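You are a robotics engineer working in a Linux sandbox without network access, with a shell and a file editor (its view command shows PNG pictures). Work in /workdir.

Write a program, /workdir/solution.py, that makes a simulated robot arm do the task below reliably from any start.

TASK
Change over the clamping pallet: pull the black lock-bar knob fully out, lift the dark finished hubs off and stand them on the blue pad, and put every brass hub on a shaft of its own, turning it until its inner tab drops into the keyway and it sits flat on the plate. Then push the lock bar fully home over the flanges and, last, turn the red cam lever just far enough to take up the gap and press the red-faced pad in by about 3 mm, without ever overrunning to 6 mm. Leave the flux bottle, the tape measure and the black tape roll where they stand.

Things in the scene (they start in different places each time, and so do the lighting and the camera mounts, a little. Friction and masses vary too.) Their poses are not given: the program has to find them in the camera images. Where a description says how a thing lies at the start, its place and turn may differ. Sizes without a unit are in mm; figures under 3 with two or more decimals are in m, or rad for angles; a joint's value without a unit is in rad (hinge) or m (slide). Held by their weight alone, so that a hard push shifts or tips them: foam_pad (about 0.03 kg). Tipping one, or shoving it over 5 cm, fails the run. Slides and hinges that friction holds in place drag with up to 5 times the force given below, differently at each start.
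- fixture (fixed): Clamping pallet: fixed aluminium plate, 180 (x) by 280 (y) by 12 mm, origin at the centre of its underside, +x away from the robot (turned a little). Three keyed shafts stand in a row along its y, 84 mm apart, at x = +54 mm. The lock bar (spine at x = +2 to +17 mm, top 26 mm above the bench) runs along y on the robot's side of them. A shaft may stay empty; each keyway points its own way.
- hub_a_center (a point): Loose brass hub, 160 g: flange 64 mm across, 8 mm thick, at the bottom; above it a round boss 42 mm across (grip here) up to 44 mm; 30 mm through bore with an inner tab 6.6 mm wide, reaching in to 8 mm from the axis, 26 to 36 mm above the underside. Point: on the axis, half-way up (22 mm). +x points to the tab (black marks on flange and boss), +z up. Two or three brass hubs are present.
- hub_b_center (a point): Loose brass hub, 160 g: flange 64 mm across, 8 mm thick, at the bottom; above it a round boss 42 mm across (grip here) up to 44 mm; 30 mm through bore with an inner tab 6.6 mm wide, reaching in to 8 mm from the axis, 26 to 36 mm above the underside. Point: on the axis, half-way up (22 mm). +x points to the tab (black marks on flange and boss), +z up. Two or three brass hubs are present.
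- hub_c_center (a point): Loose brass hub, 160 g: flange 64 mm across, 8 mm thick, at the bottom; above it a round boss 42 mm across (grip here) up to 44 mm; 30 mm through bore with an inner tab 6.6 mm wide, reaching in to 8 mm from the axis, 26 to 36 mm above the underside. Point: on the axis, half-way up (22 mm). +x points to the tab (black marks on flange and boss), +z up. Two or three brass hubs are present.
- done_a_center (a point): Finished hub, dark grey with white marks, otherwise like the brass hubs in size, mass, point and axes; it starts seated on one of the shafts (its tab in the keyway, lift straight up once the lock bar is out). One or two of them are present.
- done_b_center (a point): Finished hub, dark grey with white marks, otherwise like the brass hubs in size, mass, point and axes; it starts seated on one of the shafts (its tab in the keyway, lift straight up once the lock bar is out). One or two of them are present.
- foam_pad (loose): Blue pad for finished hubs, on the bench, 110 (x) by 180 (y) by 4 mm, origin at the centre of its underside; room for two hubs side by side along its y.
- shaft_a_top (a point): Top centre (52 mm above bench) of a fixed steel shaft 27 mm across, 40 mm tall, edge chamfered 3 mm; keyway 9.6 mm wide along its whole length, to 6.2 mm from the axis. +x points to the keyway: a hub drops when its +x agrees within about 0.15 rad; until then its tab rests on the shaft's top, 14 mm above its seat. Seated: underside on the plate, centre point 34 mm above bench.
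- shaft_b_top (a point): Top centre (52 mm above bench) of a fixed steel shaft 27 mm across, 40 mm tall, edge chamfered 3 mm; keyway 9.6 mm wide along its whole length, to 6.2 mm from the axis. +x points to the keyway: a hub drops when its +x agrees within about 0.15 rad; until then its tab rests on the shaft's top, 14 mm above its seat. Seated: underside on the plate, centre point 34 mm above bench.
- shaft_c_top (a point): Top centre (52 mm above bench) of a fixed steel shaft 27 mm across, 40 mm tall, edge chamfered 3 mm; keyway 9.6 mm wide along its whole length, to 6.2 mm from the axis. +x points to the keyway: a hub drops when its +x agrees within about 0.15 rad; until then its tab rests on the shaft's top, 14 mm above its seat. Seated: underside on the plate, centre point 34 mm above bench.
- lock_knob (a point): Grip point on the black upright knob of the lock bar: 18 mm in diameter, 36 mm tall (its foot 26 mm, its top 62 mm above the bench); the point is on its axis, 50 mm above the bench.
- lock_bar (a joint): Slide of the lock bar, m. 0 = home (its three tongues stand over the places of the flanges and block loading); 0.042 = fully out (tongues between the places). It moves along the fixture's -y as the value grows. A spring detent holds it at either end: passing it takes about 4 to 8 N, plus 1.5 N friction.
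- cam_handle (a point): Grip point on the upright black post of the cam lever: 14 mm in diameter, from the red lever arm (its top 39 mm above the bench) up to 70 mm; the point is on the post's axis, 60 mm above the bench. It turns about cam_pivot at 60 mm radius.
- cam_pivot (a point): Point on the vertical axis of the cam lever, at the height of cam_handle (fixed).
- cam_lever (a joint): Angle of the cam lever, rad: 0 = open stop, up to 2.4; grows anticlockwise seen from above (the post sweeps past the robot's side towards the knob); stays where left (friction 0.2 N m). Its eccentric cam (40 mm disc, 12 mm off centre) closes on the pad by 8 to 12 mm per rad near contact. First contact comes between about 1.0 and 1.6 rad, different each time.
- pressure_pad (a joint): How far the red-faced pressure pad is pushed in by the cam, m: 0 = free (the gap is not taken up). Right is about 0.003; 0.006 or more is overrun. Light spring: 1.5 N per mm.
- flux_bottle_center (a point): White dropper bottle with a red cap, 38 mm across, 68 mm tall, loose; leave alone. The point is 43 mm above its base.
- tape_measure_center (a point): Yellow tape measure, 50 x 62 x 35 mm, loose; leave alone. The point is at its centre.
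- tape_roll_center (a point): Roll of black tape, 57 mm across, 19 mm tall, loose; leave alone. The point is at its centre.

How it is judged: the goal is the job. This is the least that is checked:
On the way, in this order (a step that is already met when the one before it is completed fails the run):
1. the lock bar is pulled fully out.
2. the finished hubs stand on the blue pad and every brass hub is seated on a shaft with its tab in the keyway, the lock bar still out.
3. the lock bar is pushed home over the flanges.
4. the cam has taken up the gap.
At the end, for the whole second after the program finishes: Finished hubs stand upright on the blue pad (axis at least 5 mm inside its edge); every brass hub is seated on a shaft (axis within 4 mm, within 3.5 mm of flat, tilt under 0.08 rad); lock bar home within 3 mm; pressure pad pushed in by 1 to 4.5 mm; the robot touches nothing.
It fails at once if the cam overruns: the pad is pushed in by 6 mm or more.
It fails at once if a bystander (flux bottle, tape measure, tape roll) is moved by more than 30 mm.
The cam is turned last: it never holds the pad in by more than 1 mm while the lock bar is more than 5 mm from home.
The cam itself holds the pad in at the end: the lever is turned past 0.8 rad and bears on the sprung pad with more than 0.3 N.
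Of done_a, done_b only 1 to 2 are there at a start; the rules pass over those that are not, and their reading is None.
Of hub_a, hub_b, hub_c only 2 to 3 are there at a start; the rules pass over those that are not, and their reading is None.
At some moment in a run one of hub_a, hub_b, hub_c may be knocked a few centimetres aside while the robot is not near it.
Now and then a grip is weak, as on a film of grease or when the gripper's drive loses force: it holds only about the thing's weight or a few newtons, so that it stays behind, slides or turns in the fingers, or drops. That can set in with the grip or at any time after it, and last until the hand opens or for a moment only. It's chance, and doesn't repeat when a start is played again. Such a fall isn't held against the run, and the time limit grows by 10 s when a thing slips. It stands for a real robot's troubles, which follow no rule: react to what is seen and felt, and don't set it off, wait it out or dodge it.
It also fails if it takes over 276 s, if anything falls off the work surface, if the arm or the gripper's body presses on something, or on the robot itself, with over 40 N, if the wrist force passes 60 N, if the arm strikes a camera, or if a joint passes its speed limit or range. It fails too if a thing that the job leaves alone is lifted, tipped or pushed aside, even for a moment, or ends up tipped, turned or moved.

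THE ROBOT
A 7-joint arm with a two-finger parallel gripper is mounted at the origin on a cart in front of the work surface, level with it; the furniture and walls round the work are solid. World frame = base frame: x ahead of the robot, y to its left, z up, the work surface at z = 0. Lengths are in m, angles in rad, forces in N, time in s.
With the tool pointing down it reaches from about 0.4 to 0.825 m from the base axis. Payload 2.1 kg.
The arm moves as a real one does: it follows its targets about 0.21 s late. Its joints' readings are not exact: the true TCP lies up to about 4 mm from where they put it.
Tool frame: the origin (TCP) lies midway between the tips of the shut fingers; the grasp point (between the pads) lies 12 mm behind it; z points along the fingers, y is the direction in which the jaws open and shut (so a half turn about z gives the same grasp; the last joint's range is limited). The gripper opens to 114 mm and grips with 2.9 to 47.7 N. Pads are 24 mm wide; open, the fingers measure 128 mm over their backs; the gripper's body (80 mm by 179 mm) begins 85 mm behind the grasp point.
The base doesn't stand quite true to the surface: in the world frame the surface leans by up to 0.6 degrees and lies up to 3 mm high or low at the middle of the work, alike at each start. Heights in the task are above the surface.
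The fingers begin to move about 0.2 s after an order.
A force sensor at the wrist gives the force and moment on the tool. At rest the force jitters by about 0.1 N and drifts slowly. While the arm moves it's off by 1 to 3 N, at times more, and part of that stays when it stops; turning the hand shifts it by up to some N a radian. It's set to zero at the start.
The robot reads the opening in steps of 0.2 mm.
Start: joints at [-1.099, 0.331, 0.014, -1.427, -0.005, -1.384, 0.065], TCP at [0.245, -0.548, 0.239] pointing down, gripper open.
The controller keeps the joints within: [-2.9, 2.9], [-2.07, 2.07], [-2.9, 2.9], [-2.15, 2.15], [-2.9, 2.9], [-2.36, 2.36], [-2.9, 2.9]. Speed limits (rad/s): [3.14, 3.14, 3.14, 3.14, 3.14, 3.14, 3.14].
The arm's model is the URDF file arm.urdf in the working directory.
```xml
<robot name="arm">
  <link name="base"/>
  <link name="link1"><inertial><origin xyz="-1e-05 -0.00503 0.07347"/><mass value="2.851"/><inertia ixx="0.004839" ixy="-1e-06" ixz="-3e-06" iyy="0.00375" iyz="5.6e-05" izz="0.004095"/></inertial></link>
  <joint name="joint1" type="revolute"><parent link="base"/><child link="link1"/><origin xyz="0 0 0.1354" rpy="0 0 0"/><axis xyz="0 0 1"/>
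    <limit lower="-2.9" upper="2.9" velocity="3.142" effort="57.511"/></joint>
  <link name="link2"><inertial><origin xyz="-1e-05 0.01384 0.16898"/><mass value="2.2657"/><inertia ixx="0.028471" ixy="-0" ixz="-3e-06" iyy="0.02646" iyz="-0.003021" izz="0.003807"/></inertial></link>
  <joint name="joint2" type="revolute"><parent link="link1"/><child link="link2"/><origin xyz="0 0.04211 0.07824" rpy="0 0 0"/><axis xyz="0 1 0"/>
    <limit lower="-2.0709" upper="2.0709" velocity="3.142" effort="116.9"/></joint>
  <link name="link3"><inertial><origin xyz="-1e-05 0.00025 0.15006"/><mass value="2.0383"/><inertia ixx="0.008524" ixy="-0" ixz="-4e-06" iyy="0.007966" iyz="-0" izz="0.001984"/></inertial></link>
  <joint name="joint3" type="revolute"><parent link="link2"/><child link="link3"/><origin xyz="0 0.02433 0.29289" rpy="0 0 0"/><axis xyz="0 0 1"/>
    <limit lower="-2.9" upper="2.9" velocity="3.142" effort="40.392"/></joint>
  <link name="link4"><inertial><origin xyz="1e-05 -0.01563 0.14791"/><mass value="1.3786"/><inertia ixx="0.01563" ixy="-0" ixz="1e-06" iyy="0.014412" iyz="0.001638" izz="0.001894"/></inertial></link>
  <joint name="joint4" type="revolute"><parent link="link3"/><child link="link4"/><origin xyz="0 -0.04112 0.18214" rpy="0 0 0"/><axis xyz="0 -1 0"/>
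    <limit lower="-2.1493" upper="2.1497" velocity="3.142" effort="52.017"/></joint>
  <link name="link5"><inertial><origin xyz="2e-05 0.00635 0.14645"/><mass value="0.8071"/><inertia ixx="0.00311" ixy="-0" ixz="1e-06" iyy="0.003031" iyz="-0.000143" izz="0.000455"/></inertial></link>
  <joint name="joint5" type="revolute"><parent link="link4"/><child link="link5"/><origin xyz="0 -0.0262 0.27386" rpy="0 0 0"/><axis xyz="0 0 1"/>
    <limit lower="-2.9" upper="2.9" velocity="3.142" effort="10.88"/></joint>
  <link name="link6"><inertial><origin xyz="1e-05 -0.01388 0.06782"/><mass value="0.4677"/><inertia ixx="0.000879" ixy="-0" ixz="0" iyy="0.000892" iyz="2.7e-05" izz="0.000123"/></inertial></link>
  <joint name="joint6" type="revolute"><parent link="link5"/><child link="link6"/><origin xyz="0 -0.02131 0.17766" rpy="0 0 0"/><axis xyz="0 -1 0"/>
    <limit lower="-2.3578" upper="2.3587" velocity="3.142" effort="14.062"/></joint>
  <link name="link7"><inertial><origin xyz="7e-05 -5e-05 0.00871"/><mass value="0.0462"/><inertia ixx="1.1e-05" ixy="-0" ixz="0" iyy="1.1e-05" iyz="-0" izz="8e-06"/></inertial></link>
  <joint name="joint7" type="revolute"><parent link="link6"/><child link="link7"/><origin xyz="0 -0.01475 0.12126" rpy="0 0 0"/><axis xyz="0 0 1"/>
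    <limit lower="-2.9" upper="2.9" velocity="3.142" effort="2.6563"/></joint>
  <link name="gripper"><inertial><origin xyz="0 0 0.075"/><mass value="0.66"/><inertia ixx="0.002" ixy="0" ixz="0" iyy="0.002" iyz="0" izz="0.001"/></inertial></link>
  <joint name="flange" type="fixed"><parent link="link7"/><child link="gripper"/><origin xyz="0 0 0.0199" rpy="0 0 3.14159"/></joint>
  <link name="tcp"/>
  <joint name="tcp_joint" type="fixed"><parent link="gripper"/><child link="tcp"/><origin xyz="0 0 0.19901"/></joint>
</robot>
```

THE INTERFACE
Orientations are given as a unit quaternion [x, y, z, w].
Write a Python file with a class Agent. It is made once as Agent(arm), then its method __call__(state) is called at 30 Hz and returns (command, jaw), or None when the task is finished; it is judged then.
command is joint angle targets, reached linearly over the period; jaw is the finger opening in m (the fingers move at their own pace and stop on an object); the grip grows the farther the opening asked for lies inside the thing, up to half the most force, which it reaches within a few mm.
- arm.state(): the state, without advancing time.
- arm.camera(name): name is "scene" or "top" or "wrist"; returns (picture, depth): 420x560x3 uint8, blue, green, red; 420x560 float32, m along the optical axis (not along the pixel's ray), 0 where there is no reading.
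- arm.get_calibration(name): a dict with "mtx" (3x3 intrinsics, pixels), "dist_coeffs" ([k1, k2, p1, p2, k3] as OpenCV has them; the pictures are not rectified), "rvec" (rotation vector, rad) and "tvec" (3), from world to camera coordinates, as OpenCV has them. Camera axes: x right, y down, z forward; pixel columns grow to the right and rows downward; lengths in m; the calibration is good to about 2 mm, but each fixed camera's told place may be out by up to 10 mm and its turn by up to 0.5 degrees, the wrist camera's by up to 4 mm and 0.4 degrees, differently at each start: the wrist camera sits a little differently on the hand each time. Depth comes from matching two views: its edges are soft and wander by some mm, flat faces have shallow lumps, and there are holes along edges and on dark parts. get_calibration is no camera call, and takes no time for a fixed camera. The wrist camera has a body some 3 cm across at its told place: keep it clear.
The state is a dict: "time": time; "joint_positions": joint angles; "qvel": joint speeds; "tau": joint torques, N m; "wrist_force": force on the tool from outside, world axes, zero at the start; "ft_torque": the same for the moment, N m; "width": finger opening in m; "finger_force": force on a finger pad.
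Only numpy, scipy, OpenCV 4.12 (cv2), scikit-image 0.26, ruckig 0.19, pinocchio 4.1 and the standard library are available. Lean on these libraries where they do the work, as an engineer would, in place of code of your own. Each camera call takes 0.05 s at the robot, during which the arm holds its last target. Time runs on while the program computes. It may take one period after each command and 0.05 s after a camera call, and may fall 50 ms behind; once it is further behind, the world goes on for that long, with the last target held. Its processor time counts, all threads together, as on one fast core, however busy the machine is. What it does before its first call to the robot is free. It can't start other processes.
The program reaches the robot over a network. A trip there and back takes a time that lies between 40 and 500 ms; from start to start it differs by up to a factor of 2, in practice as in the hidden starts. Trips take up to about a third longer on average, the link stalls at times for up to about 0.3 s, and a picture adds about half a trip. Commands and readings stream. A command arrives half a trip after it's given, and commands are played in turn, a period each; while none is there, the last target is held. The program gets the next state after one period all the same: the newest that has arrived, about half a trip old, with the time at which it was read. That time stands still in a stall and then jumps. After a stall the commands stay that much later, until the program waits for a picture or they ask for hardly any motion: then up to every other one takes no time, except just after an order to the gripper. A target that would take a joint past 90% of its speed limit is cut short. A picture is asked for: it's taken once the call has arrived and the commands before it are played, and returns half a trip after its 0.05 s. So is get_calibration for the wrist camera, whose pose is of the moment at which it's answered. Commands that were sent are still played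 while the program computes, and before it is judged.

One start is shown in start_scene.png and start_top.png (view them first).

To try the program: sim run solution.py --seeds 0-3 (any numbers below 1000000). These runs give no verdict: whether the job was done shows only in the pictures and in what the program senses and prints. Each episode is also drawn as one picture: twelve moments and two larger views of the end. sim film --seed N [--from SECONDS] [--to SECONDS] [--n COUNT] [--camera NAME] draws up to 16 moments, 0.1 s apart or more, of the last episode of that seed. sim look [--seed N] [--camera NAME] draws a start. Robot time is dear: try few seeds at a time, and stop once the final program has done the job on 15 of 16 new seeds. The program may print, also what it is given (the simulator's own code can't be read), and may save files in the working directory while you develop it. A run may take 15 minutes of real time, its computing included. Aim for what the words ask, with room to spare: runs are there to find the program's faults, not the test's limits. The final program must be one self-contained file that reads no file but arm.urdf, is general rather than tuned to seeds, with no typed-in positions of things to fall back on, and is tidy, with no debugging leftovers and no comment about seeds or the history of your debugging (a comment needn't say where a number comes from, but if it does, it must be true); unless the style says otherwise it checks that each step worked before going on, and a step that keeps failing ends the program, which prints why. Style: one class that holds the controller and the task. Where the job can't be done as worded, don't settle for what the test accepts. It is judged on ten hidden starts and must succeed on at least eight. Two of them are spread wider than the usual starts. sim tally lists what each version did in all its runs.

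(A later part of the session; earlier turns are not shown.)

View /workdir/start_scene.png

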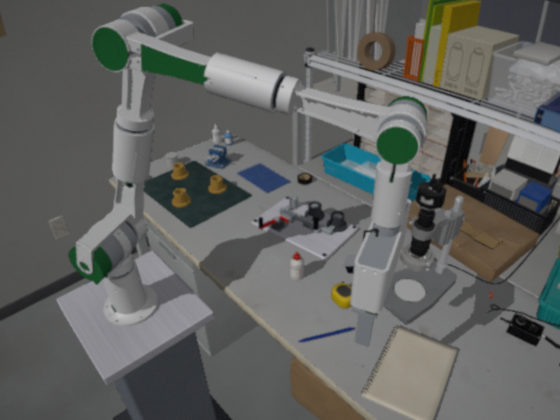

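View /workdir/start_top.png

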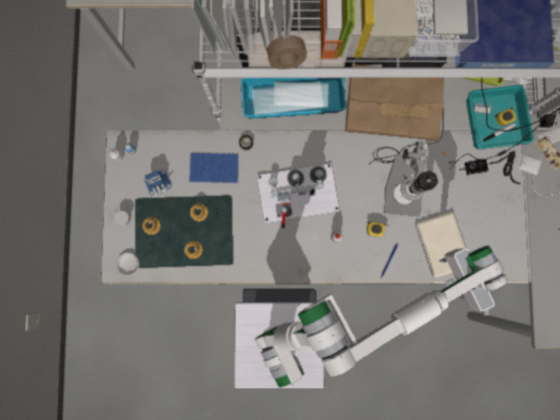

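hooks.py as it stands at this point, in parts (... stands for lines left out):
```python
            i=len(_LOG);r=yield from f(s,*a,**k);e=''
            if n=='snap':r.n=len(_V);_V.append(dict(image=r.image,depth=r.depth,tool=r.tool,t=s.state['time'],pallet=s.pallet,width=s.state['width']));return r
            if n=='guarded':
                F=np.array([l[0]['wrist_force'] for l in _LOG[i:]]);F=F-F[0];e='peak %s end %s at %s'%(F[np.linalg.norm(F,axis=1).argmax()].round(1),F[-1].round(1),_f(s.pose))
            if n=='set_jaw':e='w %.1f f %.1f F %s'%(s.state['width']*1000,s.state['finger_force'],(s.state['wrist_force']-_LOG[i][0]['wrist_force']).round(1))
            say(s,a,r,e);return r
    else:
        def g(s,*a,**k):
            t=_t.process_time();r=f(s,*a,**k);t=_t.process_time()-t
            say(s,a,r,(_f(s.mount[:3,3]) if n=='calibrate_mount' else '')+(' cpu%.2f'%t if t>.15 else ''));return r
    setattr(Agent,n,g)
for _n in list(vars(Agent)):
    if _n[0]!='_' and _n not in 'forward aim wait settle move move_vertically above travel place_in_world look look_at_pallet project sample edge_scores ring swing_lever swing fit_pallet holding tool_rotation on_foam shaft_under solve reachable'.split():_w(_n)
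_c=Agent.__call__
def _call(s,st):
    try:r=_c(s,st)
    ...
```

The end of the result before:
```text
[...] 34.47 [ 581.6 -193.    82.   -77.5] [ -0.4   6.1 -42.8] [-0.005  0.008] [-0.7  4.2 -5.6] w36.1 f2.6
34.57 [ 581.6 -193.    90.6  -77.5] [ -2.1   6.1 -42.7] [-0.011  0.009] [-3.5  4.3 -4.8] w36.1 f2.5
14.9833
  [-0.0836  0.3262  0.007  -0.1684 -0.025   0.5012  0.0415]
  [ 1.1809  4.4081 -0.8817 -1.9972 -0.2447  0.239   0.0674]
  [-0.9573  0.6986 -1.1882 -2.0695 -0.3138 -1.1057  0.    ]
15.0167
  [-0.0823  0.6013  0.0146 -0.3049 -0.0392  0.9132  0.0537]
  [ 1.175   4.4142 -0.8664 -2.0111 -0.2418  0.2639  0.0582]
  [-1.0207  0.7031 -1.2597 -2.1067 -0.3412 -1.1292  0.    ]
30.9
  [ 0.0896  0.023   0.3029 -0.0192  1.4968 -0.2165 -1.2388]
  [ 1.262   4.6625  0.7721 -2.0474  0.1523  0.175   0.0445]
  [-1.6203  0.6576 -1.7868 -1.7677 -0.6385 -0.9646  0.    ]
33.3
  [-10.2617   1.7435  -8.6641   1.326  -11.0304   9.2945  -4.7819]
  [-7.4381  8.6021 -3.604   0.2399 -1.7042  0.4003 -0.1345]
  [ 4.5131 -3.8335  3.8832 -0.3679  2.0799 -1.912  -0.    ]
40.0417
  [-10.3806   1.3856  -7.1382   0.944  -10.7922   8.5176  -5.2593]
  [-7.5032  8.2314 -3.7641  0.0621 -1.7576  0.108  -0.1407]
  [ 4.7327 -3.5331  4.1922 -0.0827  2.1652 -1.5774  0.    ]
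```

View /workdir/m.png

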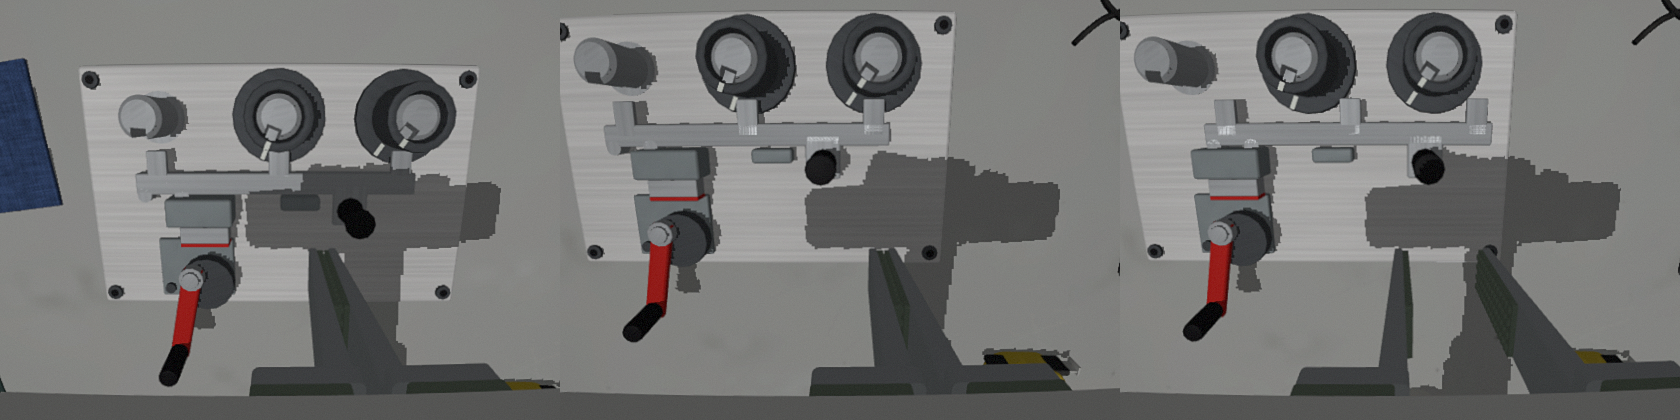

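```bash
cd /workdir; cat > ed1.py <<'E'
s=open('solution.py').read()
def rep(a,b):
    global s
    assert s.count(a)==1,a
    s=s.replace(a,b)
def between(a,b,new):
    global s
    i=s.index(a);j=s.index(b,i) if b else len(s);s=s[:i]+new+s[j:]
rep("line((-0.010, y, 0), (0.010, y, 0)), line((-0.012, y, -0.003), (-0.012, y, -0.050)))])",
    "line((-0.010, y, -0.0015), (0.010, y, -0.0015)),\n            line((-0.0115, y, -0.004), (-0.0115, y, -0.050)))])")
rep("        self.jaw = JAW_WIDE\n\n","        self.preload = np.zeros(7)  # added to the joint targets to make up for the arm's give\n        self.jaw = JAW_WIDE\n\n")
rep("return self.joints.copy(), self.jaw","return self.joints + self.preload, self.jaw")
rep("LIGHT_GRIP, FIRM_GRIP = 0.002, 0.008  # how far inside the thing the opening is asked for\nGRIP_DEPTH = 0.021                    #","SQUEEZE = 0.008     # how far inside the thing the opening is asked for\nGRIP_DEPTH = 0.024  #")
rep("FOAM_SIZE, FOAM_TOP = (0.110, 0.180), 0.004\n","FOAM_SIZE, FOAM_TOP = (0.110, 0.180), 0.004\nFOAM_SLOTS = [(0.0, y, FOAM_TOP) for y in (0.043, -0.043)]\n")
rep("HUB_HEIGHT, BOSS_WIDTH = 0.044, 0.042","HUB_HEIGHT, BOSS_WIDTH, TAB_HEIGHT = 0.044, 0.042, 0.026")
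rep("        self.steps = self","        self.keyways = {}    # direction of the keyway of each shaft that was seen bare\n        self.parked = set()  # slots of the blue pad that hold a finished hub\n        self.steps = self")
between("    def settle","    def move(",'''    def lag(self):
        """Where the tool should be less where the joints say it is."""
        return self.pose[:3] - self.forward(self.state["joint_positions"])[:3, 3]

    def settle(self):
        """Wait until the readings have caught up with the targets, or contact holds them back."""
        while self.state["time"] < self.moved_at + 1.5:
            arrived = abs(self.state["joint_positions"] - self.joints).max() < 0.002
            overdue = self.state["time"] > self.moved_at + 0.7
            if abs(self.state["qvel"]).max() < 0.015 and (arrived or overdue):
                return
            yield

''')
rep("        self.joints, self.pose = joints, pose\n","        self.joints, self.pose, self.moved_at = joints, pose, self.state[\"time\"]\n")
rep("        self.preload = np.zeros(7)","        self.moved_at = self.state[\"time\"]\n        self.preload = np.zeros(7)")
between("    def wait(","    def lag(","")
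between("    def guarded","    def above",'''    def relax(self, seconds):
        """Bring the targets back to where the arm is, so that it stops pushing."""
        tool = self.forward(self.state["joint_positions"])
        here = np.r_[tool[:3, 3], self.pose[3] + wrap(bearing(tool[:, 0]) - self.pose[3])]
        start, preload = self.pose, self.preload
        for share in ease(seconds):
            self.aim(start + share * (here - start))
            self.preload = (1 - share) * preload
            yield

    def guarded(self, motion, limit):
        """Play a motion to its end; if the force changes by `limit`, stop and return False."""
        yield from self.settle()
        rest = np.array(self.state["wrist_force"])
        for _ in chain(motion, self.settle()):
            if np.linalg.norm(self.state["wrist_force"] - rest) > limit:
                yield from self.relax(0.2)
                return False
            yield
        return True

    def make_up_give(self, rounds, tolerance):
        """The joints give under load: add what each falls short by until the tool is in place."""
        for _ in range(rounds):
            yield from self.settle()
            if np.linalg.norm(self.lag()) < tolerance:
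                return
            start, shortfall = self.preload, self.joints - self.state["joint_positions"]
            for share in ease(0.2 + np.linalg.norm(self.lag()) / 0.03):
                self.preload, self.moved_at = start + share * shortfall, self.state["time"]
                yield

    def move_vertically(self, z, speed=0.05, limit=12.0):
        """Go straight up or down; False if something is in the way."""
        free = yield from self.guarded(self.move([*self.pose[:2], z], speed=speed), limit)
        return free and abs(self.lag()[2]) < 0.002

''')
rep("from types import","from itertools import chain\nfrom types import")
rep("def frame(",'''def ease(seconds):
    """Shares that rise smoothly to 1, one per control period."""
    return (1 - np.cos(np.linspace(0, np.pi, round(seconds / PERIOD) + 1)[1:])) / 2


def frame(''')
between("    def grasp","    # ------------------------------------------------------------------ pictures",'''    def holding(self, width):
        return abs(self.state["width"] - width) < 0.003 and self.state["finger_force"] > 1

    def grasp(self, top, width):
        """Take an upright round thing, given the centre of its top; True if it is in the hand."""
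        opening = self.jaw
        yield from self.move(top + [0, 0, 0.008])
        if (yield from self.move_vertically(top[2] - 0.005)) and (
                yield from self.move_vertically(top[2] - GRIP_DEPTH)):
            yield from self.set_jaw(width - SQUEEZE)
            if self.holding(width):
                return True
            yield from self.set_jaw(opening)
        return False

''')
rep("if score < 0.06 or","if score < 0.14 or")
between("    def change_over",None,'''    def change_over(self):
        loose = yield from self.find_work()
        home = (yield from self.locate_knob())[1]
        yield from self.slide_bar(home - BAR_TRAVEL)
        yield from self.swap_hubs(loose)
        yield from self.slide_bar(home)
        pressed = yield from self.set_cam()
        print(f"Done: the pressure pad is pushed in by {1000 * pressed:.1f} mm.")

    def survey(self):
        """Pictures of the whole work area from high up."""
        views = []
        self.jaw = JAW_WIDE
        for radius, angle in SURVEY:
            yield from self.move(radius * heading(angle) + [0, 0, SURVEY_HEIGHT], 0.0)
            views.append((yield from self.snap()))
        return views

    def find_work(self):
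        """Find the pallet and the blue pad; returns the loose brass hubs."""
        first = yield from self.snap()
        # Swing in close to the base: tall things stand further out on the bench.
        for angle in bearing(self.pose) * np.array([1, 0.5]):
            yield from self.move(INNER_REACH * heading(angle) + [0, 0, SURVEY_HEIGHT], angle)
        views = yield from self.survey()
        self.calibrate_mount([first, *views])
        for view in reversed(views):
            self.place_in_world(view)
        self.foam = self.find_rectangle("blue pad", FOAM_SIZE, FOAM_TOP, [
            (view, view.blue & (view.height < 0.010)) for view in views])
        self.pallet = self.find_rectangle("pallet", PLATE_SIZE, PLATE_TOP, [
            (view, (view.height > 0.008) & (view.height < 0.075)) for view in views])
        yield from self.look_at_pallet((0.02, 0, 0), CARRY_HEIGHT, shift=0.009, turn=0.04)
        loose = [hub for hub in self.loose_hubs(views) if hub.brass]
        if not loose:
            raise RuntimeError("no brass hub can be found")
        return loose

    def loose_hubs(self, views):
        """The hubs that are neither on a shaft nor parked on the blue pad, nearest first."""
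        loose, self.parked = [], set()
        for hub in chain.from_iterable(map(self.find_hubs, views)):
            slots = {s for s in FOAM_SLOTS if apart(hub.top, transform(self.foam, s)) < 0.012}
            if slots and not hub.brass:
                self.parked |= slots
            elif all(apart(hub.top, other) > 0.025 for other in (
                    *transform(self.pallet, SHAFTS), *(known.top for known in loose))):
                loose.append(hub)
        return sorted(loose, key=lambda hub: apart(hub.top, self.pallet[:3, 3]))

    def locate_knob(self):
        for attempt in range(TRIES):
            view = yield from self.look_at_pallet((0.02 - 0.02 * attempt, -0.06, 0))
            knob = self.find_post(view, KNOB_TOP, BAR_TOP, KNOB_WIDTH / 2)
            if knob is not None:
                return knob
        raise RuntimeError("the lock bar's knob can't be found")

    def slide_bar(self, goal):
        """Push the knob along the pallet's y against its stop, until it is seen at `goal`."""
        self.jaw = JAW_POST
        knob = yield from self.locate_knob()
        for attempt in range(TRIES):
            if (yield from self.grasp(transform(self.pallet, knob), KNOB_WIDTH)):
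                stroke = goal - knob[1] + np.sign(goal - knob[1]) * 0.001 * (2 + attempt)
                slide = self.move(self.pose[:3] + stroke * self.pallet[:3, 1], speed=0.04)
                yield from self.guarded(chain(slide, self.make_up_give(3, 0.0035)), 35.0)
                yield from self.relax(0.5)
                yield from self.set_jaw(JAW_POST)
            knob = yield from self.locate_knob()
            if abs(goal - knob[1]) < 0.0013:
                return
        raise RuntimeError("the lock bar won't slide to its end")

    def swap_hubs(self, loose):
        """Look at the shafts and do the next thing needed, until every hub is seen in its place."""
        brass_count, finished_count, failures, surveyed = len(loose), 0, 0, True
        while failures < 2 * TRIES:
            self.jaw = JAW_HUB
            view = yield from self.look_at_pallet(SHAFTS[1], CARRY_HEIGHT)
            hubs = {shaft: self.hub_on_shaft(view, shaft) for shaft in SHAFTS}
            bare = [shaft for shaft, hub in hubs.items() if not hub]
            finished = [hub for hub in hubs.values() if hub and not hub.brass]
            riding = [shaft for shaft, hub in hubs.items() if hub and hub.lift > 0.0025]
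            finished_count = max(finished_count, len(finished))
            loose = [hub for hub in loose
                     if hub.brass or len(self.parked) + len(finished) < finished_count]
            stray = [hub for hub in loose if not hub.brass]
            if stray or finished:
                worked = yield from self.park((stray + finished)[0].top)
            elif riding:
                worked = yield from self.reseat(riding[0], hubs[riding[0]].top)
            elif loose and bare:
                # Fill the far shafts first, so that no hub is carried over a seated one.
                worked = yield from self.load(bare[:len(loose)][-1], loose.pop(0).top)
            elif not surveyed:
                worked = False
            elif len(SHAFTS) - len(bare) >= brass_count and len(self.parked) >= finished_count:
                return
            else:
                worked = False
            surveyed = not worked
            if not worked:
                failures += 1
                yield from self.set_jaw(JAW_HUB)
                yield from self.travel(self.pose)
                views = yield from self.survey()
                loose = self.loose_hubs([self.place_in_world(view) for view in views])
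        raise RuntimeError("a hub is missing, or can't be brought to its place")

    def locate_hub(self, place):
        """A close look at the hub that was last seen near a place."""
        distance = max(np.hypot(*place[:2]) - 0.05, INNER_REACH - 0.03)
        yield from self.travel(distance * heading(bearing(place)), bearing(place), CARRY_HEIGHT)
        view = yield from self.look()
        hubs = [hub for hub in self.find_hubs(view) if hub.brass and apart(hub.top, place) < 0.03]
        return hubs[0] if hubs else None

    def pick(self, top, yaw):
        """Take a hub and lift it a little; returns it as seen in the hand, or None."""
        self.jaw = JAW_HUB
        yield from self.travel(top, yaw)
        hub = self.fit_hub((yield from self.look()), top, 0.007)
        if not hub or not (yield from self.grasp(hub.top, BOSS_WIDTH)):
            return None
        level = self.pose[2]
        yield from self.move_vertically(level + 0.012, limit=25.0)
        hub = self.hub_in_hand((yield from self.look()))
        if hub and hub.top[2] - self.pose[2] > GRIP_DEPTH - 0.004:
            return hub
        yield from self.set_jaw(JAW_HUB)
        return None

    def park(self, top):
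        """Stand a finished hub on a free slot of the blue pad."""
        slot = next(slot for slot in FOAM_SLOTS if slot not in self.parked)
        place = transform(self.foam, slot)
        if not (yield from self.pick(top, bearing(self.pallet[:, 0]))):
            return False
        if not (yield from self.move_vertically(self.above(top, CARRY_HEIGHT)[2], 0.1, 25.0)):
            return False
        yield from self.travel(place, height=CARRY_HEIGHT)
        view = yield from self.look()
        hub = self.hub_in_hand(view)
        if not hub:
            return False
        level = np.nanmedian(view.points[view.blue & (apart(view.points.T, place).T < 0.08), 2])
        drop = hub.top[2] - HUB_HEIGHT - level
        yield from self.move_vertically(self.pose[2] - drop, 0.1)
        yield from self.set_jaw(JAW_HUB)
        yield from self.travel(place)
        if not self.fit_hub((yield from self.look()), hub.top - [0, 0, drop]):
            return False
        self.parked.add(slot)
        return True

    def load(self, shaft, place):
        """Bring the brass hub near a place to a bare shaft, its tab turned to the keyway."""
        if shaft not in self.keyways:
            self.keyways[shaft] = self.find_keyway((yield from self.look_at_pallet(shaft)), shaft)
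        hub = yield from self.locate_hub(place)
        if not hub or hub.tab is None:
            return False
        # Take it at such a turn that the hand arrives about square to the pallet.
        turn, ahead = self.keyways[shaft] - hub.tab, bearing(hub.top)
        wanted = bearing(self.pallet[:, 0]) - turn
        yaw = ahead + np.clip(wrap(wanted - ahead), -WRIST_RANGE, WRIST_RANGE)
        if not (yield from self.pick(hub.top, yaw)):
            return False
        yield from self.travel(transform(self.pallet, shaft), wrap(yaw + turn), CARRY_HEIGHT)
        return (yield from self.seat(shaft))

    def reseat(self, shaft, top):
        """Take a hub that rides on its shaft and seat it."""
        held = yield from self.pick(top, bearing(self.pallet[:, 0]))
        return held and (yield from self.seat(shaft))

    def seat(self, shaft):
        """Line the held hub up with the shaft below, lower it and turn it until its tab drops in."""
        view = yield from self.look()
        self.fit_pallet(view)
        hub = self.hub_in_hand(view)
        if not hub:
            return False
        top = transform(self.pallet, shaft)
        hand = self.pose[:3] - self.lag() - hub.top + [0, 0, HUB_HEIGHT]  # from the hub's underside
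        level, yaw = top[2] + hand[2], self.pose[3]
        known = hub.tab is not None and shaft in self.keyways
        aligned = wrap(self.keyways[shaft] - hub.tab) if known else 0.0
        for extra in (0.0, 0.17, -0.17, 0.34, -0.34):
            turn = np.clip(aligned + extra, *(bearing(top) - yaw + np.array([-1, 1]) * WRIST_RANGE))
            place = transform(frame(top, turn), hand)
            z = np.clip(self.pose[2], level - TAB_HEIGHT + 0.003, level + 0.005)
            yield from self.move([*place[:2], z], yaw + turn)
            if z > level - 0.007 and not (yield from self.move_vertically(level - 0.007, 0.03)):
                return False
            if (yield from self.move_vertically(level - TAB_HEIGHT - 0.005)):
                yield from self.move_vertically(level - SHAFT_TOP + PLATE_TOP + 0.0005, 0.03)
                yield from self.set_jaw(JAW_HUB)
                return True
        return False

    def swing(self, pivot, angle):
        """Carry the gripped post round the pivot, turning the hand with it."""
        start = self.pose
        for turn in angle * ease(0.4 + abs(angle) / 0.5):
            self.aim(np.r_[transform(frame(pivot, turn), start[:3] - pivot), start[3] + turn])
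            yield

    def locate_lever(self):
        """The lever's frame on the pallet, and the place of the pressure pad's face."""
        for attempt in range(TRIES):
            view = yield from self.look_at_pallet((-0.05 - 0.015 * attempt, 0.05, 0))
            lever = self.find_lever(view)
            if lever is not None:
                return lever, self.find_red_face(view, lever[:3, 3])
        raise RuntimeError("the cam lever can't be found")

    def set_cam(self):
        """Turn the lever in steps too small to overrun, measuring the pad after each."""
        self.jaw = JAW_POST
        start, free = yield from self.locate_lever()
        lever, pressed = start, 0.0
        for _ in range(TRIES):
            angle = wrap(bearing(lever[:, 0]) - bearing(start[:, 0]))
            pivot, post = transform(self.pallet @ lever, [(0, 0, 0), (LEVER_LENGTH, 0, POST_TOP)])
            yield from self.travel(post, bearing(pivot - post))
            yield from self.grasp(post, POST_WIDTH)
            while self.holding(POST_WIDTH) and abs(PRESS_DEPTH - pressed) > 0.0004 and angle < CAM_LAST:
                step = max((PRESS_DEPTH - max(pressed, 0)) / CAM_RISE, CAM_FREE - angle)
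                turning = chain(self.swing(pivot, step), self.make_up_give(3, 0.0015))
                if not (yield from self.guarded(turning, 35.0)) or step < 0:
                    break
                angle += step
                view = yield from self.look()
                self.fit_pallet(view)
                pressed = self.find_red_face(view, start[:3, 3]) - free
            yield from self.relax(0.6)
            yield from self.set_jaw(JAW_POST)
            lever, face = yield from self.locate_lever()
            pressed = face - free
            if abs(PRESS_DEPTH - pressed) < 0.0008:
                return pressed
        raise RuntimeError(f"the cam holds the pad in by {1000 * pressed:.1f} mm, not 3")
''')
rep("KNOB_TOP, BAR_TRAVEL = 0.062, 0.042\nPOST_TOP, LEVER_TOP, LEVER_LENGTH = 0.070,","KNOB_TOP, KNOB_WIDTH, BAR_TOP, BAR_TRAVEL = 0.062, 0.018, 0.026, 0.042\nPOST_TOP, POST_WIDTH, LEVER_TOP, LEVER_LENGTH = 0.070, 0.014,")
rep("point, height=TRAVEL_HEIGHT):","point, height=TRAVEL_HEIGHT, **search):")
rep("        self.fit_pallet(view)\n        return view","        self.fit_pallet(view, **search)\n        return view")
between("    def find_rectangle","    def fit_pallet",'''    def find_rectangle(self, name, size, height, masks):
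        """Rough frame of the level rectangle that best matches the masks of some views."""
        cell, half = 0.003, 62
        xs, ys = np.arange(0.15, 1.0, cell), np.arange(-0.6, 0.8, cell)
        grid = np.dstack(self.above(np.meshgrid(xs, ys, indexing="ij"), height))
        plan = np.max([self.sample(view, mask, grid) for view, mask in masks], axis=0)
        patch = grid[:2 * half + 1, :2 * half + 1] - grid[half, half]
        matches = []
        for yaw in np.arange(-np.pi / 2, np.pi / 2, 0.04):
            beyond = (abs(local(frame((0, 0, 0), yaw), patch)[..., :2]) - np.divide(size, 2)).max(-1)
            inside, around = beyond < 0, (beyond >= 0) & (beyond < 0.015)
            template = inside / inside.sum() - 0.5 * around / around.sum()
            scores = cv2.matchTemplate(plan, template.astype(np.float32), cv2.TM_CCORR)
            _, score, _, (column, row) = cv2.minMaxLoc(scores)
            matches.append((score, yaw, row + half, column + half))
        score, yaw, row, column = max(matches)
        if score < 0.6:
            raise RuntimeError(f"the {name} can't be found")
        return frame(self.above(grid[row, column], 0), yaw)

''')
rep("        return np.array([place[0], place[1], self.bench @ [place[0], place[1], 1] + height])","        (x, y), (a, b, c) = place[:2], self.bench\n        return np.array([x, y, a * x + b * y + c + height])")
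open('solution.py','w').write(s)
E
python3 ed1.py
python3 - <<'E'
s=open('hooks.py').read()
s=s.replace("'forward aim","'lag relax make_up_give round_tops fit_outline fit_hub find_hubs find_post survey forward aim")
s=s.replace("_c=Agent.__call__","""_fo=Agent.fit_outline;_S=[0]
def _fo2(s,*a,**k):
    r=_fo(s,*a,**k);_S[0]=r[1];return r
Agent.fit_outline=_fo2
_c=Agent.__call__""").replace("else '')+(' cpu","else 's%.2f'%_S[0])+(' hand '+_f(local(a[0].tool,r.top)) if n=='hub_in_hand' and r else '')+(' cpu").replace("_f(s.pose))","_f(s.pose)+' lag '+_f(s.lag()))")
open('hooks.py','w').write(s)
E
rm d/*.txt; cat solution.py hooks.py > dev.py; time sim run dev.py --seeds 0; cat d/*.txt
```

```text
seed 0: stopped at 180.47 s: the program stopped with an error, or used up its computing time (180.47 s, 2.17 s of it while the program computed)
  peaks (forces smoothed over 0.04 s; joint_speed as a share of its limit): {'wrist_N': 12.19, 'joint_speed': 0.52}
  printed:
    Traceback (most recent call last):
      File "/workdir/dev.py", line 802, in _call
        if r is None:_pk.dump(dict(V=_V,L=_LOG,mount=s.mount,bench=s.bench,foam=s.foam,lens=s.lens,distortion=s.distortion),open('d/%s.pkl'%s._id,'wb'))
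                     ~~~~~~~~^^^^^^^^^^^^^^^^^^^^^^^^^^^^^^^^^^^^^^^^^^^^^^^^^^^^^^^^^^^^^^^^^^^^^^^^^^^^^^^^^^^^^^^^^^^^^^^^^^^^^^^^^^^^^^^^^^^^^^^^^^^
    OSError: [Errno 27] File too large
    id 55392
    Done: the pressure pad is pushed in by 2.6 mm.
seed 0 drawn, picture: /workdir/pics/film_5_0.png
1 run
   9.0 calibrate_mount((v0,v1,v2,v3)) -> None [  77.   -23.2 -177.8]
   9.0 find_rectangle(blue pad,(0.1100,0.1800),0.0040,((v1,#420),(v2,#420),(v3,#420))) -> F[651.  159.   -1.7]@0.029 s0.00 cpu0.21
   9.0 find_rectangle(pallet,(0.1800,0.2800),0.0120,((v1,#420),(v2,#420),(v3,#420))) -> F[600. -99.  -1.]@-0.091 s0.00 cpu0.20
  11.2 loose_hubs((v1,v2,v3)) -> ({top=[483.5 311.9  39.1] brass=True tab=3.8292},{top=[386.2 294.4  39.2] brass=True tab=3.2244},{top=[373.6 432.8  38.5] brass=True tab=0.2277}) s0.35
  11.2 find_work() -> ({top=[483.5 311.9  39.1] brass=True tab=3.8292},{top=[386.2 294.4  39.2] brass=True tab=3.2244},{top=[373.6 432.8  38.5] brass=True tab=0.2277}) 
  13.2 locate_knob() -> [ -9.7 -49.9  62. ] 
  13.3 locate_knob() -> [ -9.8 -49.9  62. ] 
  15.3 guarded(move,12.0000) -> True peak [-1.9 -0.2 -0.1] end [-1.  -0.5  0. ] at [ 585.7 -150.1   55.9  -76.9] lag [-0.6  0.1 -1. ]
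  16.2 guarded(move,12.0000) -> True peak [0.7 0.4 0.8] end [-0.1  0.3 -0. ] at [ 585.7 -150.1   36.9  -76.9] lag [ 0.  -0.1 -0.7]
  16.8 set_jaw(0.0100) -> None w 17.7 f 23.9 F [-0.1 -0.5 -0.2]
  16.8 grasp([ 585.7 -150.1   60.9],0.0180) -> True 
  19.6 guarded(<itertools.chain object at 0x7fe9609879a0>,35.0000) -> True peak [ 0.1 10.2  7.9] end [1.4 6.8 6.7] at [ 582.3 -193.9   37.   -76.9] lag [ 0.  -1.4 -0.1]
  20.7 set_jaw(0.0360) -> None w 35.9 f 0.0 F [-0.9 -5.5 -6.8]
  22.5 locate_knob() -> [ -9.7 -91.8  62. ] 
  22.5 slide_bar(-0.0919) -> None 
  24.4 hub_on_shaft(v8,(0.0540,0.0840,0.0520)) -> None s0.43
  24.4 hub_on_shaft(v8,(0.0540,0.0000,0.0520)) -> {top=[ 653.2 -105.6   54.2] brass=False tab=None lift=-0.0006} s0.37
  24.4 hub_on_shaft(v8,(0.0540,-0.0840,0.0520)) -> {top=[ 646.7 -189.    54.5] brass=False tab=None lift=-0.0006} s0.37
  27.8 guarded(move,12.0000) -> True peak [-0.1  1.1  1.1] end [-0.3  0.6  0.4] at [ 654.6 -106.1   49.6  -76.9] lag [ 0.1  0.1 -0.7]
  28.7 guarded(move,12.0000) -> True peak [-0.6 -0.1  0.5] end [-0.6 -0.1  0.5] at [ 654.6 -106.1   30.6  -76.9] lag [ 0.   0.1 -0.6]
  29.4 set_jaw(0.0340) -> None w 41.2 f 23.8 F [-0.2 -0.1  0. ]
  29.4 grasp([ 654.6 -106.1   54.6],0.0420) -> True 
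  30.4 guarded(move,25.0000) -> True peak [ 0.   0.1 -2.5] end [-0.   0.  -1.7] at [ 654.6 -106.1   42.6  -76.9] lag [ 0.8 -0.2  0.5]
  30.4 hub_in_hand(v10) -> {top=[ 653.9 -105.1   55.1] brass=False tab=None} s0.22 hand [ -0.1  -0.9 -12.6]
  31.2 set_jaw(0.0620) -> None w 62.0 f 0.0 F [0.2 0.  1.4]
  31.2 pick([ 653.2 -105.6   54.2],-0.0769) -> None 
  31.2 park([ 653.2 -105.6   54.2]) -> False 
  32.0 set_jaw(0.0620) -> None w 62.0 f 0.0 F [-0.2 -0.2  0. ]
  39.0 loose_hubs((v11,v12,v13)) -> ({top=[483.6 311.9  39.5] brass=True tab=3.8224},{top=[386.1 294.5  39.7] brass=True tab=3.2151},{top=[373.6 432.8  38.2] brass=True tab=0.2219}) s0.35
  40.7 hub_on_shaft(v14,(0.0540,0.0840,0.0520)) -> None s0.42
  40.7 hub_on_shaft(v14,(0.0540,0.0000,0.0520)) -> {top=[ 652.7 -105.2   54. ] brass=False tab=None lift=-0.0006} s0.37
  40.7 hub_on_shaft(v14,(0.0540,-0.0840,0.0520)) -> {top=[ 646.9 -188.7   54.3] brass=False tab=None lift=-0.0005} s0.38
  44.0 guarded(move,12.0000) -> True peak [ 0.  -0.8  1.1] end [ 0.2 -1.   0.6] at [ 653.6 -105.8   49.7  -76.9] lag [-0.1 -0.4 -0.4]
  44.9 guarded(move,12.0000) -> True peak [-0.5  1.  -0.7] end [-0.   0.2 -0.3] at [ 653.6 -105.8   30.7  -76.9] lag [-0.  -0.4 -0.6]
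  45.6 set_jaw(0.0340) -> None w 40.8 f 23.8 F [-0.2 -0.5 -0. ]
  45.6 grasp([ 653.6 -105.8   54.7],0.0420) -> True 
  46.4 guarded(move,25.0000) -> True peak [ 3.6 -1.1 -3.1] end [ 1.8 -0.4 -2.7] at [ 653.6 -105.8   42.7  -76.9] lag [1.  0.1 1.8]
  46.4 hub_in_hand(v16) -> {top=[ 653.3 -105.2   65.8] brass=False tab=None} s0.21 hand [  0.5  -0.6 -24.1]
  46.4 pick([ 652.7 -105.2   54. ],-0.0769) -> {top=[ 653.3 -105.2   65.8] brass=False tab=None} 
  47.9 guarded(move,25.0000) -> True peak [-2.4  0.6  1.4] end [-1.2  0.9  0.5] at [ 653.6 -105.8  118.8  -76.9] lag [0.1 0.2 1. ]
  49.7 hub_in_hand(v17) -> {top=[650.7 201.1 142.4] brass=False tab=None} s0.15 hand [  0.7  -0.7 -24.1]
  51.5 guarded(move,12.0000) -> True peak [-1.3 -0.  -0.9] end [ 0.1  0.6 -0.1] at [649.7 202.   21.3 -76.9] lag [-0.2 -0.1 -0.8]
  52.2 set_jaw(0.0620) -> None w 62.0 f 0.0 F [-0.2 -0.4  1.3]
  53.4 park([ 652.7 -105.2   54. ]) -> True 
  55.9 hub_on_shaft(v19,(0.0540,0.0840,0.0520)) -> None s0.42
  55.9 hub_on_shaft(v19,(0.0540,0.0000,0.0520)) -> None s0.42
  55.9 hub_on_shaft(v19,(0.0540,-0.0840,0.0520)) -> {top=[ 646.8 -188.7   54.6] brass=False tab=None lift=-0.0005} s0.39
  59.1 guarded(move,12.0000) -> True peak [ 0.2  1.2 -0.5] end [-0.   0.5 -0.3] at [ 647.7 -188.8   49.9  -76.9] lag [ 0.1  0.2 -0.7]
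  60.0 guarded(move,12.0000) -> True peak [-1.   0.1 -0.4] end [ 0.  -0.2 -0.3] at [ 647.7 -188.8   30.9  -76.9] lag [ 0.1  0.1 -0.7]
  60.6 set_jaw(0.0340) -> None w 42.2 f 23.8 F [-0.   0.2  0.2]
  60.6 grasp([ 647.7 -188.8   54.9],0.0420) -> True 
  61.4 guarded(move,25.0000) -> True peak [ 1.9 -2.  -2.7] end [ 0.7 -0.6 -1.3] at [ 647.7 -188.8   42.9  -76.9] lag [ 1.2 -0.2  2. ]
  61.4 hub_in_hand(v21) -> {top=[ 647.2 -187.4   66.1] brass=False tab=None} s0.20 hand [  0.4  -1.1 -24.2]
  61.4 pick([ 646.8 -188.7   54.6],-0.0769) -> {top=[ 647.2 -187.4   66.1] brass=False tab=None} 
  63.0 guarded(move,25.0000) -> True peak [ 0.1  1.6 -0.7] end [-0.6  0.8 -0.2] at [ 647.7 -188.8  119.   -76.9] lag [0.1 0.  0.9]
  64.8 hub_in_hand(v22) -> {top=[653.1 115.7 142.5] brass=False tab=None} s0.16 hand [  0.7  -0.9 -24.1]
  66.7 guarded(move,12.0000) -> True peak [ 0.8 -0.5  1.2] end [ 0.  -0.1 -0. ] at [652.3 116.   21.7 -76.9] lag [-0.1  0.  -0.9]
  67.3 set_jaw(0.0620) -> None w 62.0 f 0.0 F [-0.1  0.2  1.8]
  68.5 park([ 646.8 -188.7   54.6]) -> True 
  71.2 hub_on_shaft(v24,(0.0540,0.0840,0.0520)) -> None s0.43
  71.2 hub_on_shaft(v24,(0.0540,0.0000,0.0520)) -> None s0.43
  71.2 hub_on_shaft(v24,(0.0540,-0.0840,0.0520)) -> None s0.43
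  72.5 find_keyway(v25,(0.0540,-0.0840,0.0520)) -> 2.4069 s0.26
  75.8 locate_hub([483.6 311.9  39.5]) -> {top=[483.  310.8  41.2] brass=True tab=3.8280} 
  79.4 guarded(move,12.0000) -> True peak [0.8 0.1 1.5] end [0.8 0.2 0.9] at [ 483.6  310.1   36.4 1344.1] lag [-0.  0. -1.]
  80.4 guarded(move,12.0000) -> True peak [-0.3  1.3  0.1] end [-0.3  0.3  0. ] at [ 483.6  310.1   17.4 1344.1] lag [-0.   0.1 -0.6]
  81.0 set_jaw(0.0340) -> None w 42.2 f 23.8 F [-0.1  0.1  0.1]
  81.0 grasp([483.6 310.1  41.4],0.0420) -> True 
  81.9 guarded(move,25.0000) -> True peak [-0.7 -0.6 -2.2] end [-0.1  0.1 -1.9] at [ 483.6  310.1   29.4 1344.1] lag [0.3 0.3 0.9]
  81.9 hub_in_hand(v28) -> {top=[482.9 311.1  53.4] brass=True tab=3.8564} s0.25 hand [  0.9  -0.8 -24.4]
  81.9 pick([483.  310.8  41.2],1.3441) -> {top=[482.9 311.1  53.4] brass=True tab=3.8564} 
  85.3 hub_in_hand(v29) -> {top=[ 648.3 -187.7  143.3] brass=True tab=2.4361} s0.18 hand [  1.3  -0.5 -24.2]
  87.3 guarded(move,12.0000) -> True peak [-0.4 -0.5  2.2] end [-0.3  0.2  1.6] at [ 645.7 -189.7   64.4 -106. ] lag [-0.  -0.2 -0.7]
  88.3 guarded(move,12.0000) -> True peak [ 0.8 -0.6 -0.3] end [ 0.3 -0.2  0.1] at [ 645.7 -189.7   40.4 -106. ] lag [ 0.1  0.  -0.7]
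  88.9 guarded(move,12.0000) -> True peak [-0.4 -0.5  0.1] end [-0.4 -0.   0.3] at [ 645.7 -189.7   31.9 -106. ] lag [ 0.1  0.  -0.8]
  89.6 set_jaw(0.0620) -> None w 62.0 f 0.0 F [0.4 0.1 1.3]
  89.6 seat((0.0540,-0.0840,0.0520)) -> True 
  89.6 load((0.0540,-0.0840,0.0520),[483.6 311.9  39.5]) -> True 
  91.7 hub_on_shaft(v30,(0.0540,0.0840,0.0520)) -> None s0.41
  91.7 hub_on_shaft(v30,(0.0540,0.0000,0.0520)) -> None s0.41
  91.7 hub_on_shaft(v30,(0.0540,-0.0840,0.0520)) -> {top=[ 645.6 -189.1   54.7] brass=True tab=2.3918 lift=-0.0004} s0.35
  93.0 find_keyway(v31,(0.0540,0.0000,0.0520)) -> 2.6016 s0.27
  95.8 locate_hub([386.1 294.5  39.7]) -> {top=[385.8 293.2  40.6] brass=True tab=3.1850} 
  98.9 guarded(move,12.0000) -> True peak [0.6 1.9 0. ] end [-0.2  1.   0.2] at [386.2 293.8  36.1 506.5] lag [-0.   0.1 -0.6]
  99.8 guarded(move,12.0000) -> True peak [ 1.4  0.2 -0.2] end [ 0.2 -0.3 -0.2] at [386.2 293.8  17.1 506.5] lag [ 0.   0.  -0.6]
 100.4 set_jaw(0.0340) -> None w 41.7 f 23.8 F [-0.1  0.1 -0. ]
 100.4 grasp([386.2 293.8  41.1],0.0420) -> True 
 101.4 guarded(move,25.0000) -> True peak [-0.   0.1 -2.3] end [ 0.1 -0.2 -1.7] at [386.2 293.8  29.1 506.5] lag [-0.1 -0.1  0.4]
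 101.4 hub_in_hand(v34) -> {top=[386.3 294.5  53.3] brass=True tab=3.2122} s0.22 hand [  0.3  -0.5 -24.4]
 101.4 pick([385.8 293.2  40.6],0.5065) -> {top=[386.3 294.5  53.3] brass=True tab=3.2122} 
 104.5 hub_in_hand(v35) -> {top=[ 654.2 -105.   143.4] brass=True tab=2.6284} s0.18 hand [  0.8  -0.4 -24.4]
 106.5 guarded(move,12.0000) -> True peak [-1.   1.3 -0.4] end [-0.8  0.8 -0.1] at [ 652.6 -106.    63.9 -103.7] lag [ 0.  -0.1 -0.7]
 107.5 guarded(move,12.0000) -> True peak [-0.7 -0.6  0.1] end [-0.3 -0.1  0.1] at [ 652.6 -106.    39.9 -103.7] lag [ 0.  -0.1 -0.7]
 108.1 guarded(move,12.0000) -> True peak [-0.1  0.2  0.5] end [ 0.3 -0.4  0. ] at [ 652.6 -106.    31.4 -103.7] lag [ 0.  -0.1 -0.8]
 108.8 set_jaw(0.0620) -> None w 62.0 f 0.0 F [-0.6  0.1  1.2]
 108.8 seat((0.0540,0.0000,0.0520)) -> True 
 108.8 load((0.0540,0.0000,0.0520),[386.1 294.5  39.7]) -> True 
 110.9 hub_on_shaft(v36,(0.0540,0.0840,0.0520)) -> None s0.41
 110.9 hub_on_shaft(v36,(0.0540,0.0000,0.0520)) -> {top=[ 652.2 -105.2   54.3] brass=True tab=2.5903 lift=-0.0005} s0.35
 110.9 hub_on_shaft(v36,(0.0540,-0.0840,0.0520)) -> {top=[ 645.7 -188.6   54.6] brass=True tab=2.3889 lift=-0.0005} s0.35
 112.3 find_keyway(v37,(0.0540,0.0840,0.0520)) -> 2.8686 s0.27
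 115.2 locate_hub([373.6 432.8  38.2]) -> None 
 115.2 load((0.0540,0.0840,0.0520),[373.6 432.8  38.2]) -> False 
 115.8 set_jaw(0.0620) -> None w 62.0 f 0.0 F [ 0.6 -0.8  0.4]
 122.6 loose_hubs((v39,v40,v41)) -> ({top=[308.4 443.   38.4] brass=True tab=0.2184}) s0.09
 124.4 hub_on_shaft(v42,(0.0540,0.0840,0.0520)) -> None s0.40
 124.4 hub_on_shaft(v42,(0.0540,0.0000,0.0520)) -> {top=[ 651.9 -105.3   54.2] brass=True tab=2.5883 lift=-0.0004} s0.34
 124.4 hub_on_shaft(v42,(0.0540,-0.0840,0.0520)) -> {top=[ 645.4 -188.7   54.3] brass=True tab=2.3901 lift=-0.0005} s0.35
 127.1 locate_hub([308.4 443.   38.4]) -> {top=[309.6 440.4  39.7] brass=True tab=0.2285} 
 132.0 guarded(move,12.0000) -> True peak [ 0.2  0.2 -1.1] end [ 0.2 -0.  -0.4] at [ 312.2  440.4   34.8 3566.1] lag [ 0.1 -0.  -0.5]
 132.9 guarded(move,12.0000) -> True peak [-1.  -0.3  0. ] end [-0.7  0.2 -0.2] at [ 312.2  440.4   15.8 3566.1] lag [-0.1  0.1 -0.7]
 133.5 set_jaw(0.0340) -> None w 41.5 f 23.8 F [ 0.3 -0.1  0. ]
 133.5 grasp([312.2 440.4  39.8],0.0420) -> True 
 134.4 guarded(move,25.0000) -> True peak [ 0.2  0.1 -2.7] end [ 0.  -0.3 -2.2] at [ 312.2  440.4   27.8 3566.1] lag [0.4 1.  0.6]
 134.4 hub_in_hand(v45) -> {top=[311.2 438.9  51.9] brass=True tab=0.2614} s0.18 hand [  1.1  -0.5 -24.3]
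 134.4 pick([309.6 440.4  39.7],3.5661) -> {top=[311.2 438.9  51.9] brass=True tab=0.2614} 
 138.7 hub_in_hand(v46) -> {top=[661.  -20.7 143.1] brass=True tab=2.9135} s0.21 hand [  1.   -0.7 -24.2]
 140.8 guarded(move,12.0000) -> True peak [ 0.5 -1.3 -0.9] end [ 0.1 -0.3 -0.9] at [ 659.8  -22.9   63.7 -121.8] lag [ 0.   0.  -0.5]
 141.8 guarded(move,12.0000) -> True peak [-0.  -0.2  1.2] end [ 0.  -0.2  0.3] at [ 659.8  -22.9   39.7 -121.8] lag [-0.   0.  -0.6]
 142.5 guarded(move,12.0000) -> True peak [-0.6  0.6 -0.1] end [-0.  -0.2 -0.6] at [ 659.8  -22.9   31.2 -121.8] lag [ 0.1  0.  -0.8]
 143.2 set_jaw(0.0620) -> None w 62.0 f 0.0 F [-0.5  0.6  1.9]
 143.2 seat((0.0540,0.0840,0.0520)) -> True 
 143.2 load((0.0540,0.0840,0.0520),[308.4 443.   38.4]) -> True 
 145.6 hub_on_shaft(v47,(0.0540,0.0840,0.0520)) -> {top=[658.7 -23.1  54.1] brass=True tab=2.7988 lift=-0.0005} s0.35
 145.6 hub_on_shaft(v47,(0.0540,0.0000,0.0520)) -> {top=[ 651.7 -105.7   54.3] brass=True tab=2.5857 lift=-0.0005} s0.34
 145.6 hub_on_shaft(v47,(0.0540,-0.0840,0.0520)) -> {top=[ 645.2 -189.3   54.6] brass=True tab=2.3886 lift=-0.0005} s0.35
 146.2 set_jaw(0.0620) -> None w 62.0 f 0.0 F [-0.1  0.1  0.2]
 153.1 loose_hubs((v48,v49,v50)) -> () s0.10
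 154.9 hub_on_shaft(v51,(0.0540,0.0840,0.0520)) -> {top=[658.9 -22.6  53.8] brass=True tab=2.8001 lift=-0.0005} s0.35
 154.9 hub_on_shaft(v51,(0.0540,0.0000,0.0520)) -> {top=[ 651.9 -105.4   54.1] brass=True tab=2.5816 lift=-0.0005} s0.34
 154.9 hub_on_shaft(v51,(0.0540,-0.0840,0.0520)) -> {top=[ 645.5 -188.8   54.4] brass=True tab=2.3858 lift=-0.0005} s0.35
 154.9 swap_hubs(({top=[483.5 311.9  39.1] brass=True tab=3.8292},{top=[386.2 294.4  39.2] brass=True tab=3.2244},{top=[373.6 432.8  38.5] brass=True tab=0.2277})) -> None 
 156.5 locate_knob() -> [ -9.9 -91.8  62. ] 
 158.4 guarded(move,12.0000) -> True peak [-0.6 -0.7 -0.5] end [ 0.2 -0.5 -0.1] at [ 582.1 -192.7   56.1  -76.9] lag [-0.5  0.1 -0.9]
 159.3 guarded(move,12.0000) -> True peak [-0.6 -1.   1.1] end [-0.3 -0.2  0.1] at [ 582.1 -192.7   37.1  -76.9] lag [ 0.  -0.1 -0.7]
 159.9 set_jaw(0.0100) -> None w 17.7 f 23.8 F [ 0.1  0.1 -0.1]
 159.9 grasp([ 582.1 -192.7   61.1],0.0180) -> True 
 163.3 guarded(<itertools.chain object at 0x7fe9551175b0>,35.0000) -> True peak [  4.3 -10.3   0.1] end [ 3.7 -8.7  0.4] at [ 585.5 -148.9   37.   -76.9] lag [0.  1.7 0. ]
 164.4 set_jaw(0.0360) -> None w 35.9 f 0.0 F [-3.3  5.2 -0.9]
 166.3 locate_knob() -> [ -9.9 -50.   62. ] 
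 166.3 slide_bar(-0.0499) -> None 
 167.7 find_lever(v54) -> F[-55.9  61.4   0. ]@2.934 s0.43
 167.7 find_red_face(v54,[-55.9  61.4   0. ]) -> -0.0323 s0.43
 167.7 locate_lever() -> (F[-55.9  61.4   0. ]@2.934,-0.0323) 
 170.5 guarded(move,12.0000) -> True peak [-0.5 -1.1 -0.9] end [-0.5 -0.5  0. ] at [ 491.5  -18.8   63.2 -287.7] lag [ 0.   0.1 -0.5]
 171.4 guarded(move,12.0000) -> True peak [-0.7  0.8 -0.7] end [-0.   0.5 -0.3] at [ 491.5  -18.8   44.2 -287.7] lag [-0.  -0.  -0.5]
 172.0 set_jaw(0.0060) -> None w 13.5 f 23.8 F [-0.1  0.1  0.2]
 172.0 grasp([491.5 -18.8  68.2],0.0140) -> True 
 174.9 guarded(<itertools.chain object at 0x7fe96b8aafb0>,35.0000) -> True peak [-0.1 -0.3  6.6] end [-1.2 -2.1  4.9] at [499.9 -70.2  44.2 612.3] lag [ 0.7 -0.7 -0.1]
 174.9 find_red_face(v55,[-55.9  61.4   0. ]) -> -0.0321 s0.21
 176.6 guarded(<itertools.chain object at 0x7fe96b7145b0>,35.0000) -> True peak [ 0.  -1.4  0.8] end [-0.1 -1.1  0.6] at [509.2 -80.7  44.2 845.6] lag [ 1.2 -0.7 -0.1]
 176.6 find_red_face(v56,[-55.9  61.4   0. ]) -> -0.0296 s0.10
 178.0 set_jaw(0.0360) -> None w 35.9 f 0.0 F [ 0.  -0.2 -5.5]
 180.3 find_lever(v57) -> F[-56.6  62.3   0. ]@-2.237 s0.41
 180.3 find_red_face(v57,[-56.6  62.3   0. ]) -> -0.0297 s0.41
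 180.3 locate_lever() -> (F[-56.6  62.3   0. ]@-2.237,-0.0297) 
 180.3 set_cam() -> 0.0026 
 180.3 change_over() -> None 

real	4m23.270s
user	0m0.024s
sys	0m0.008s
```

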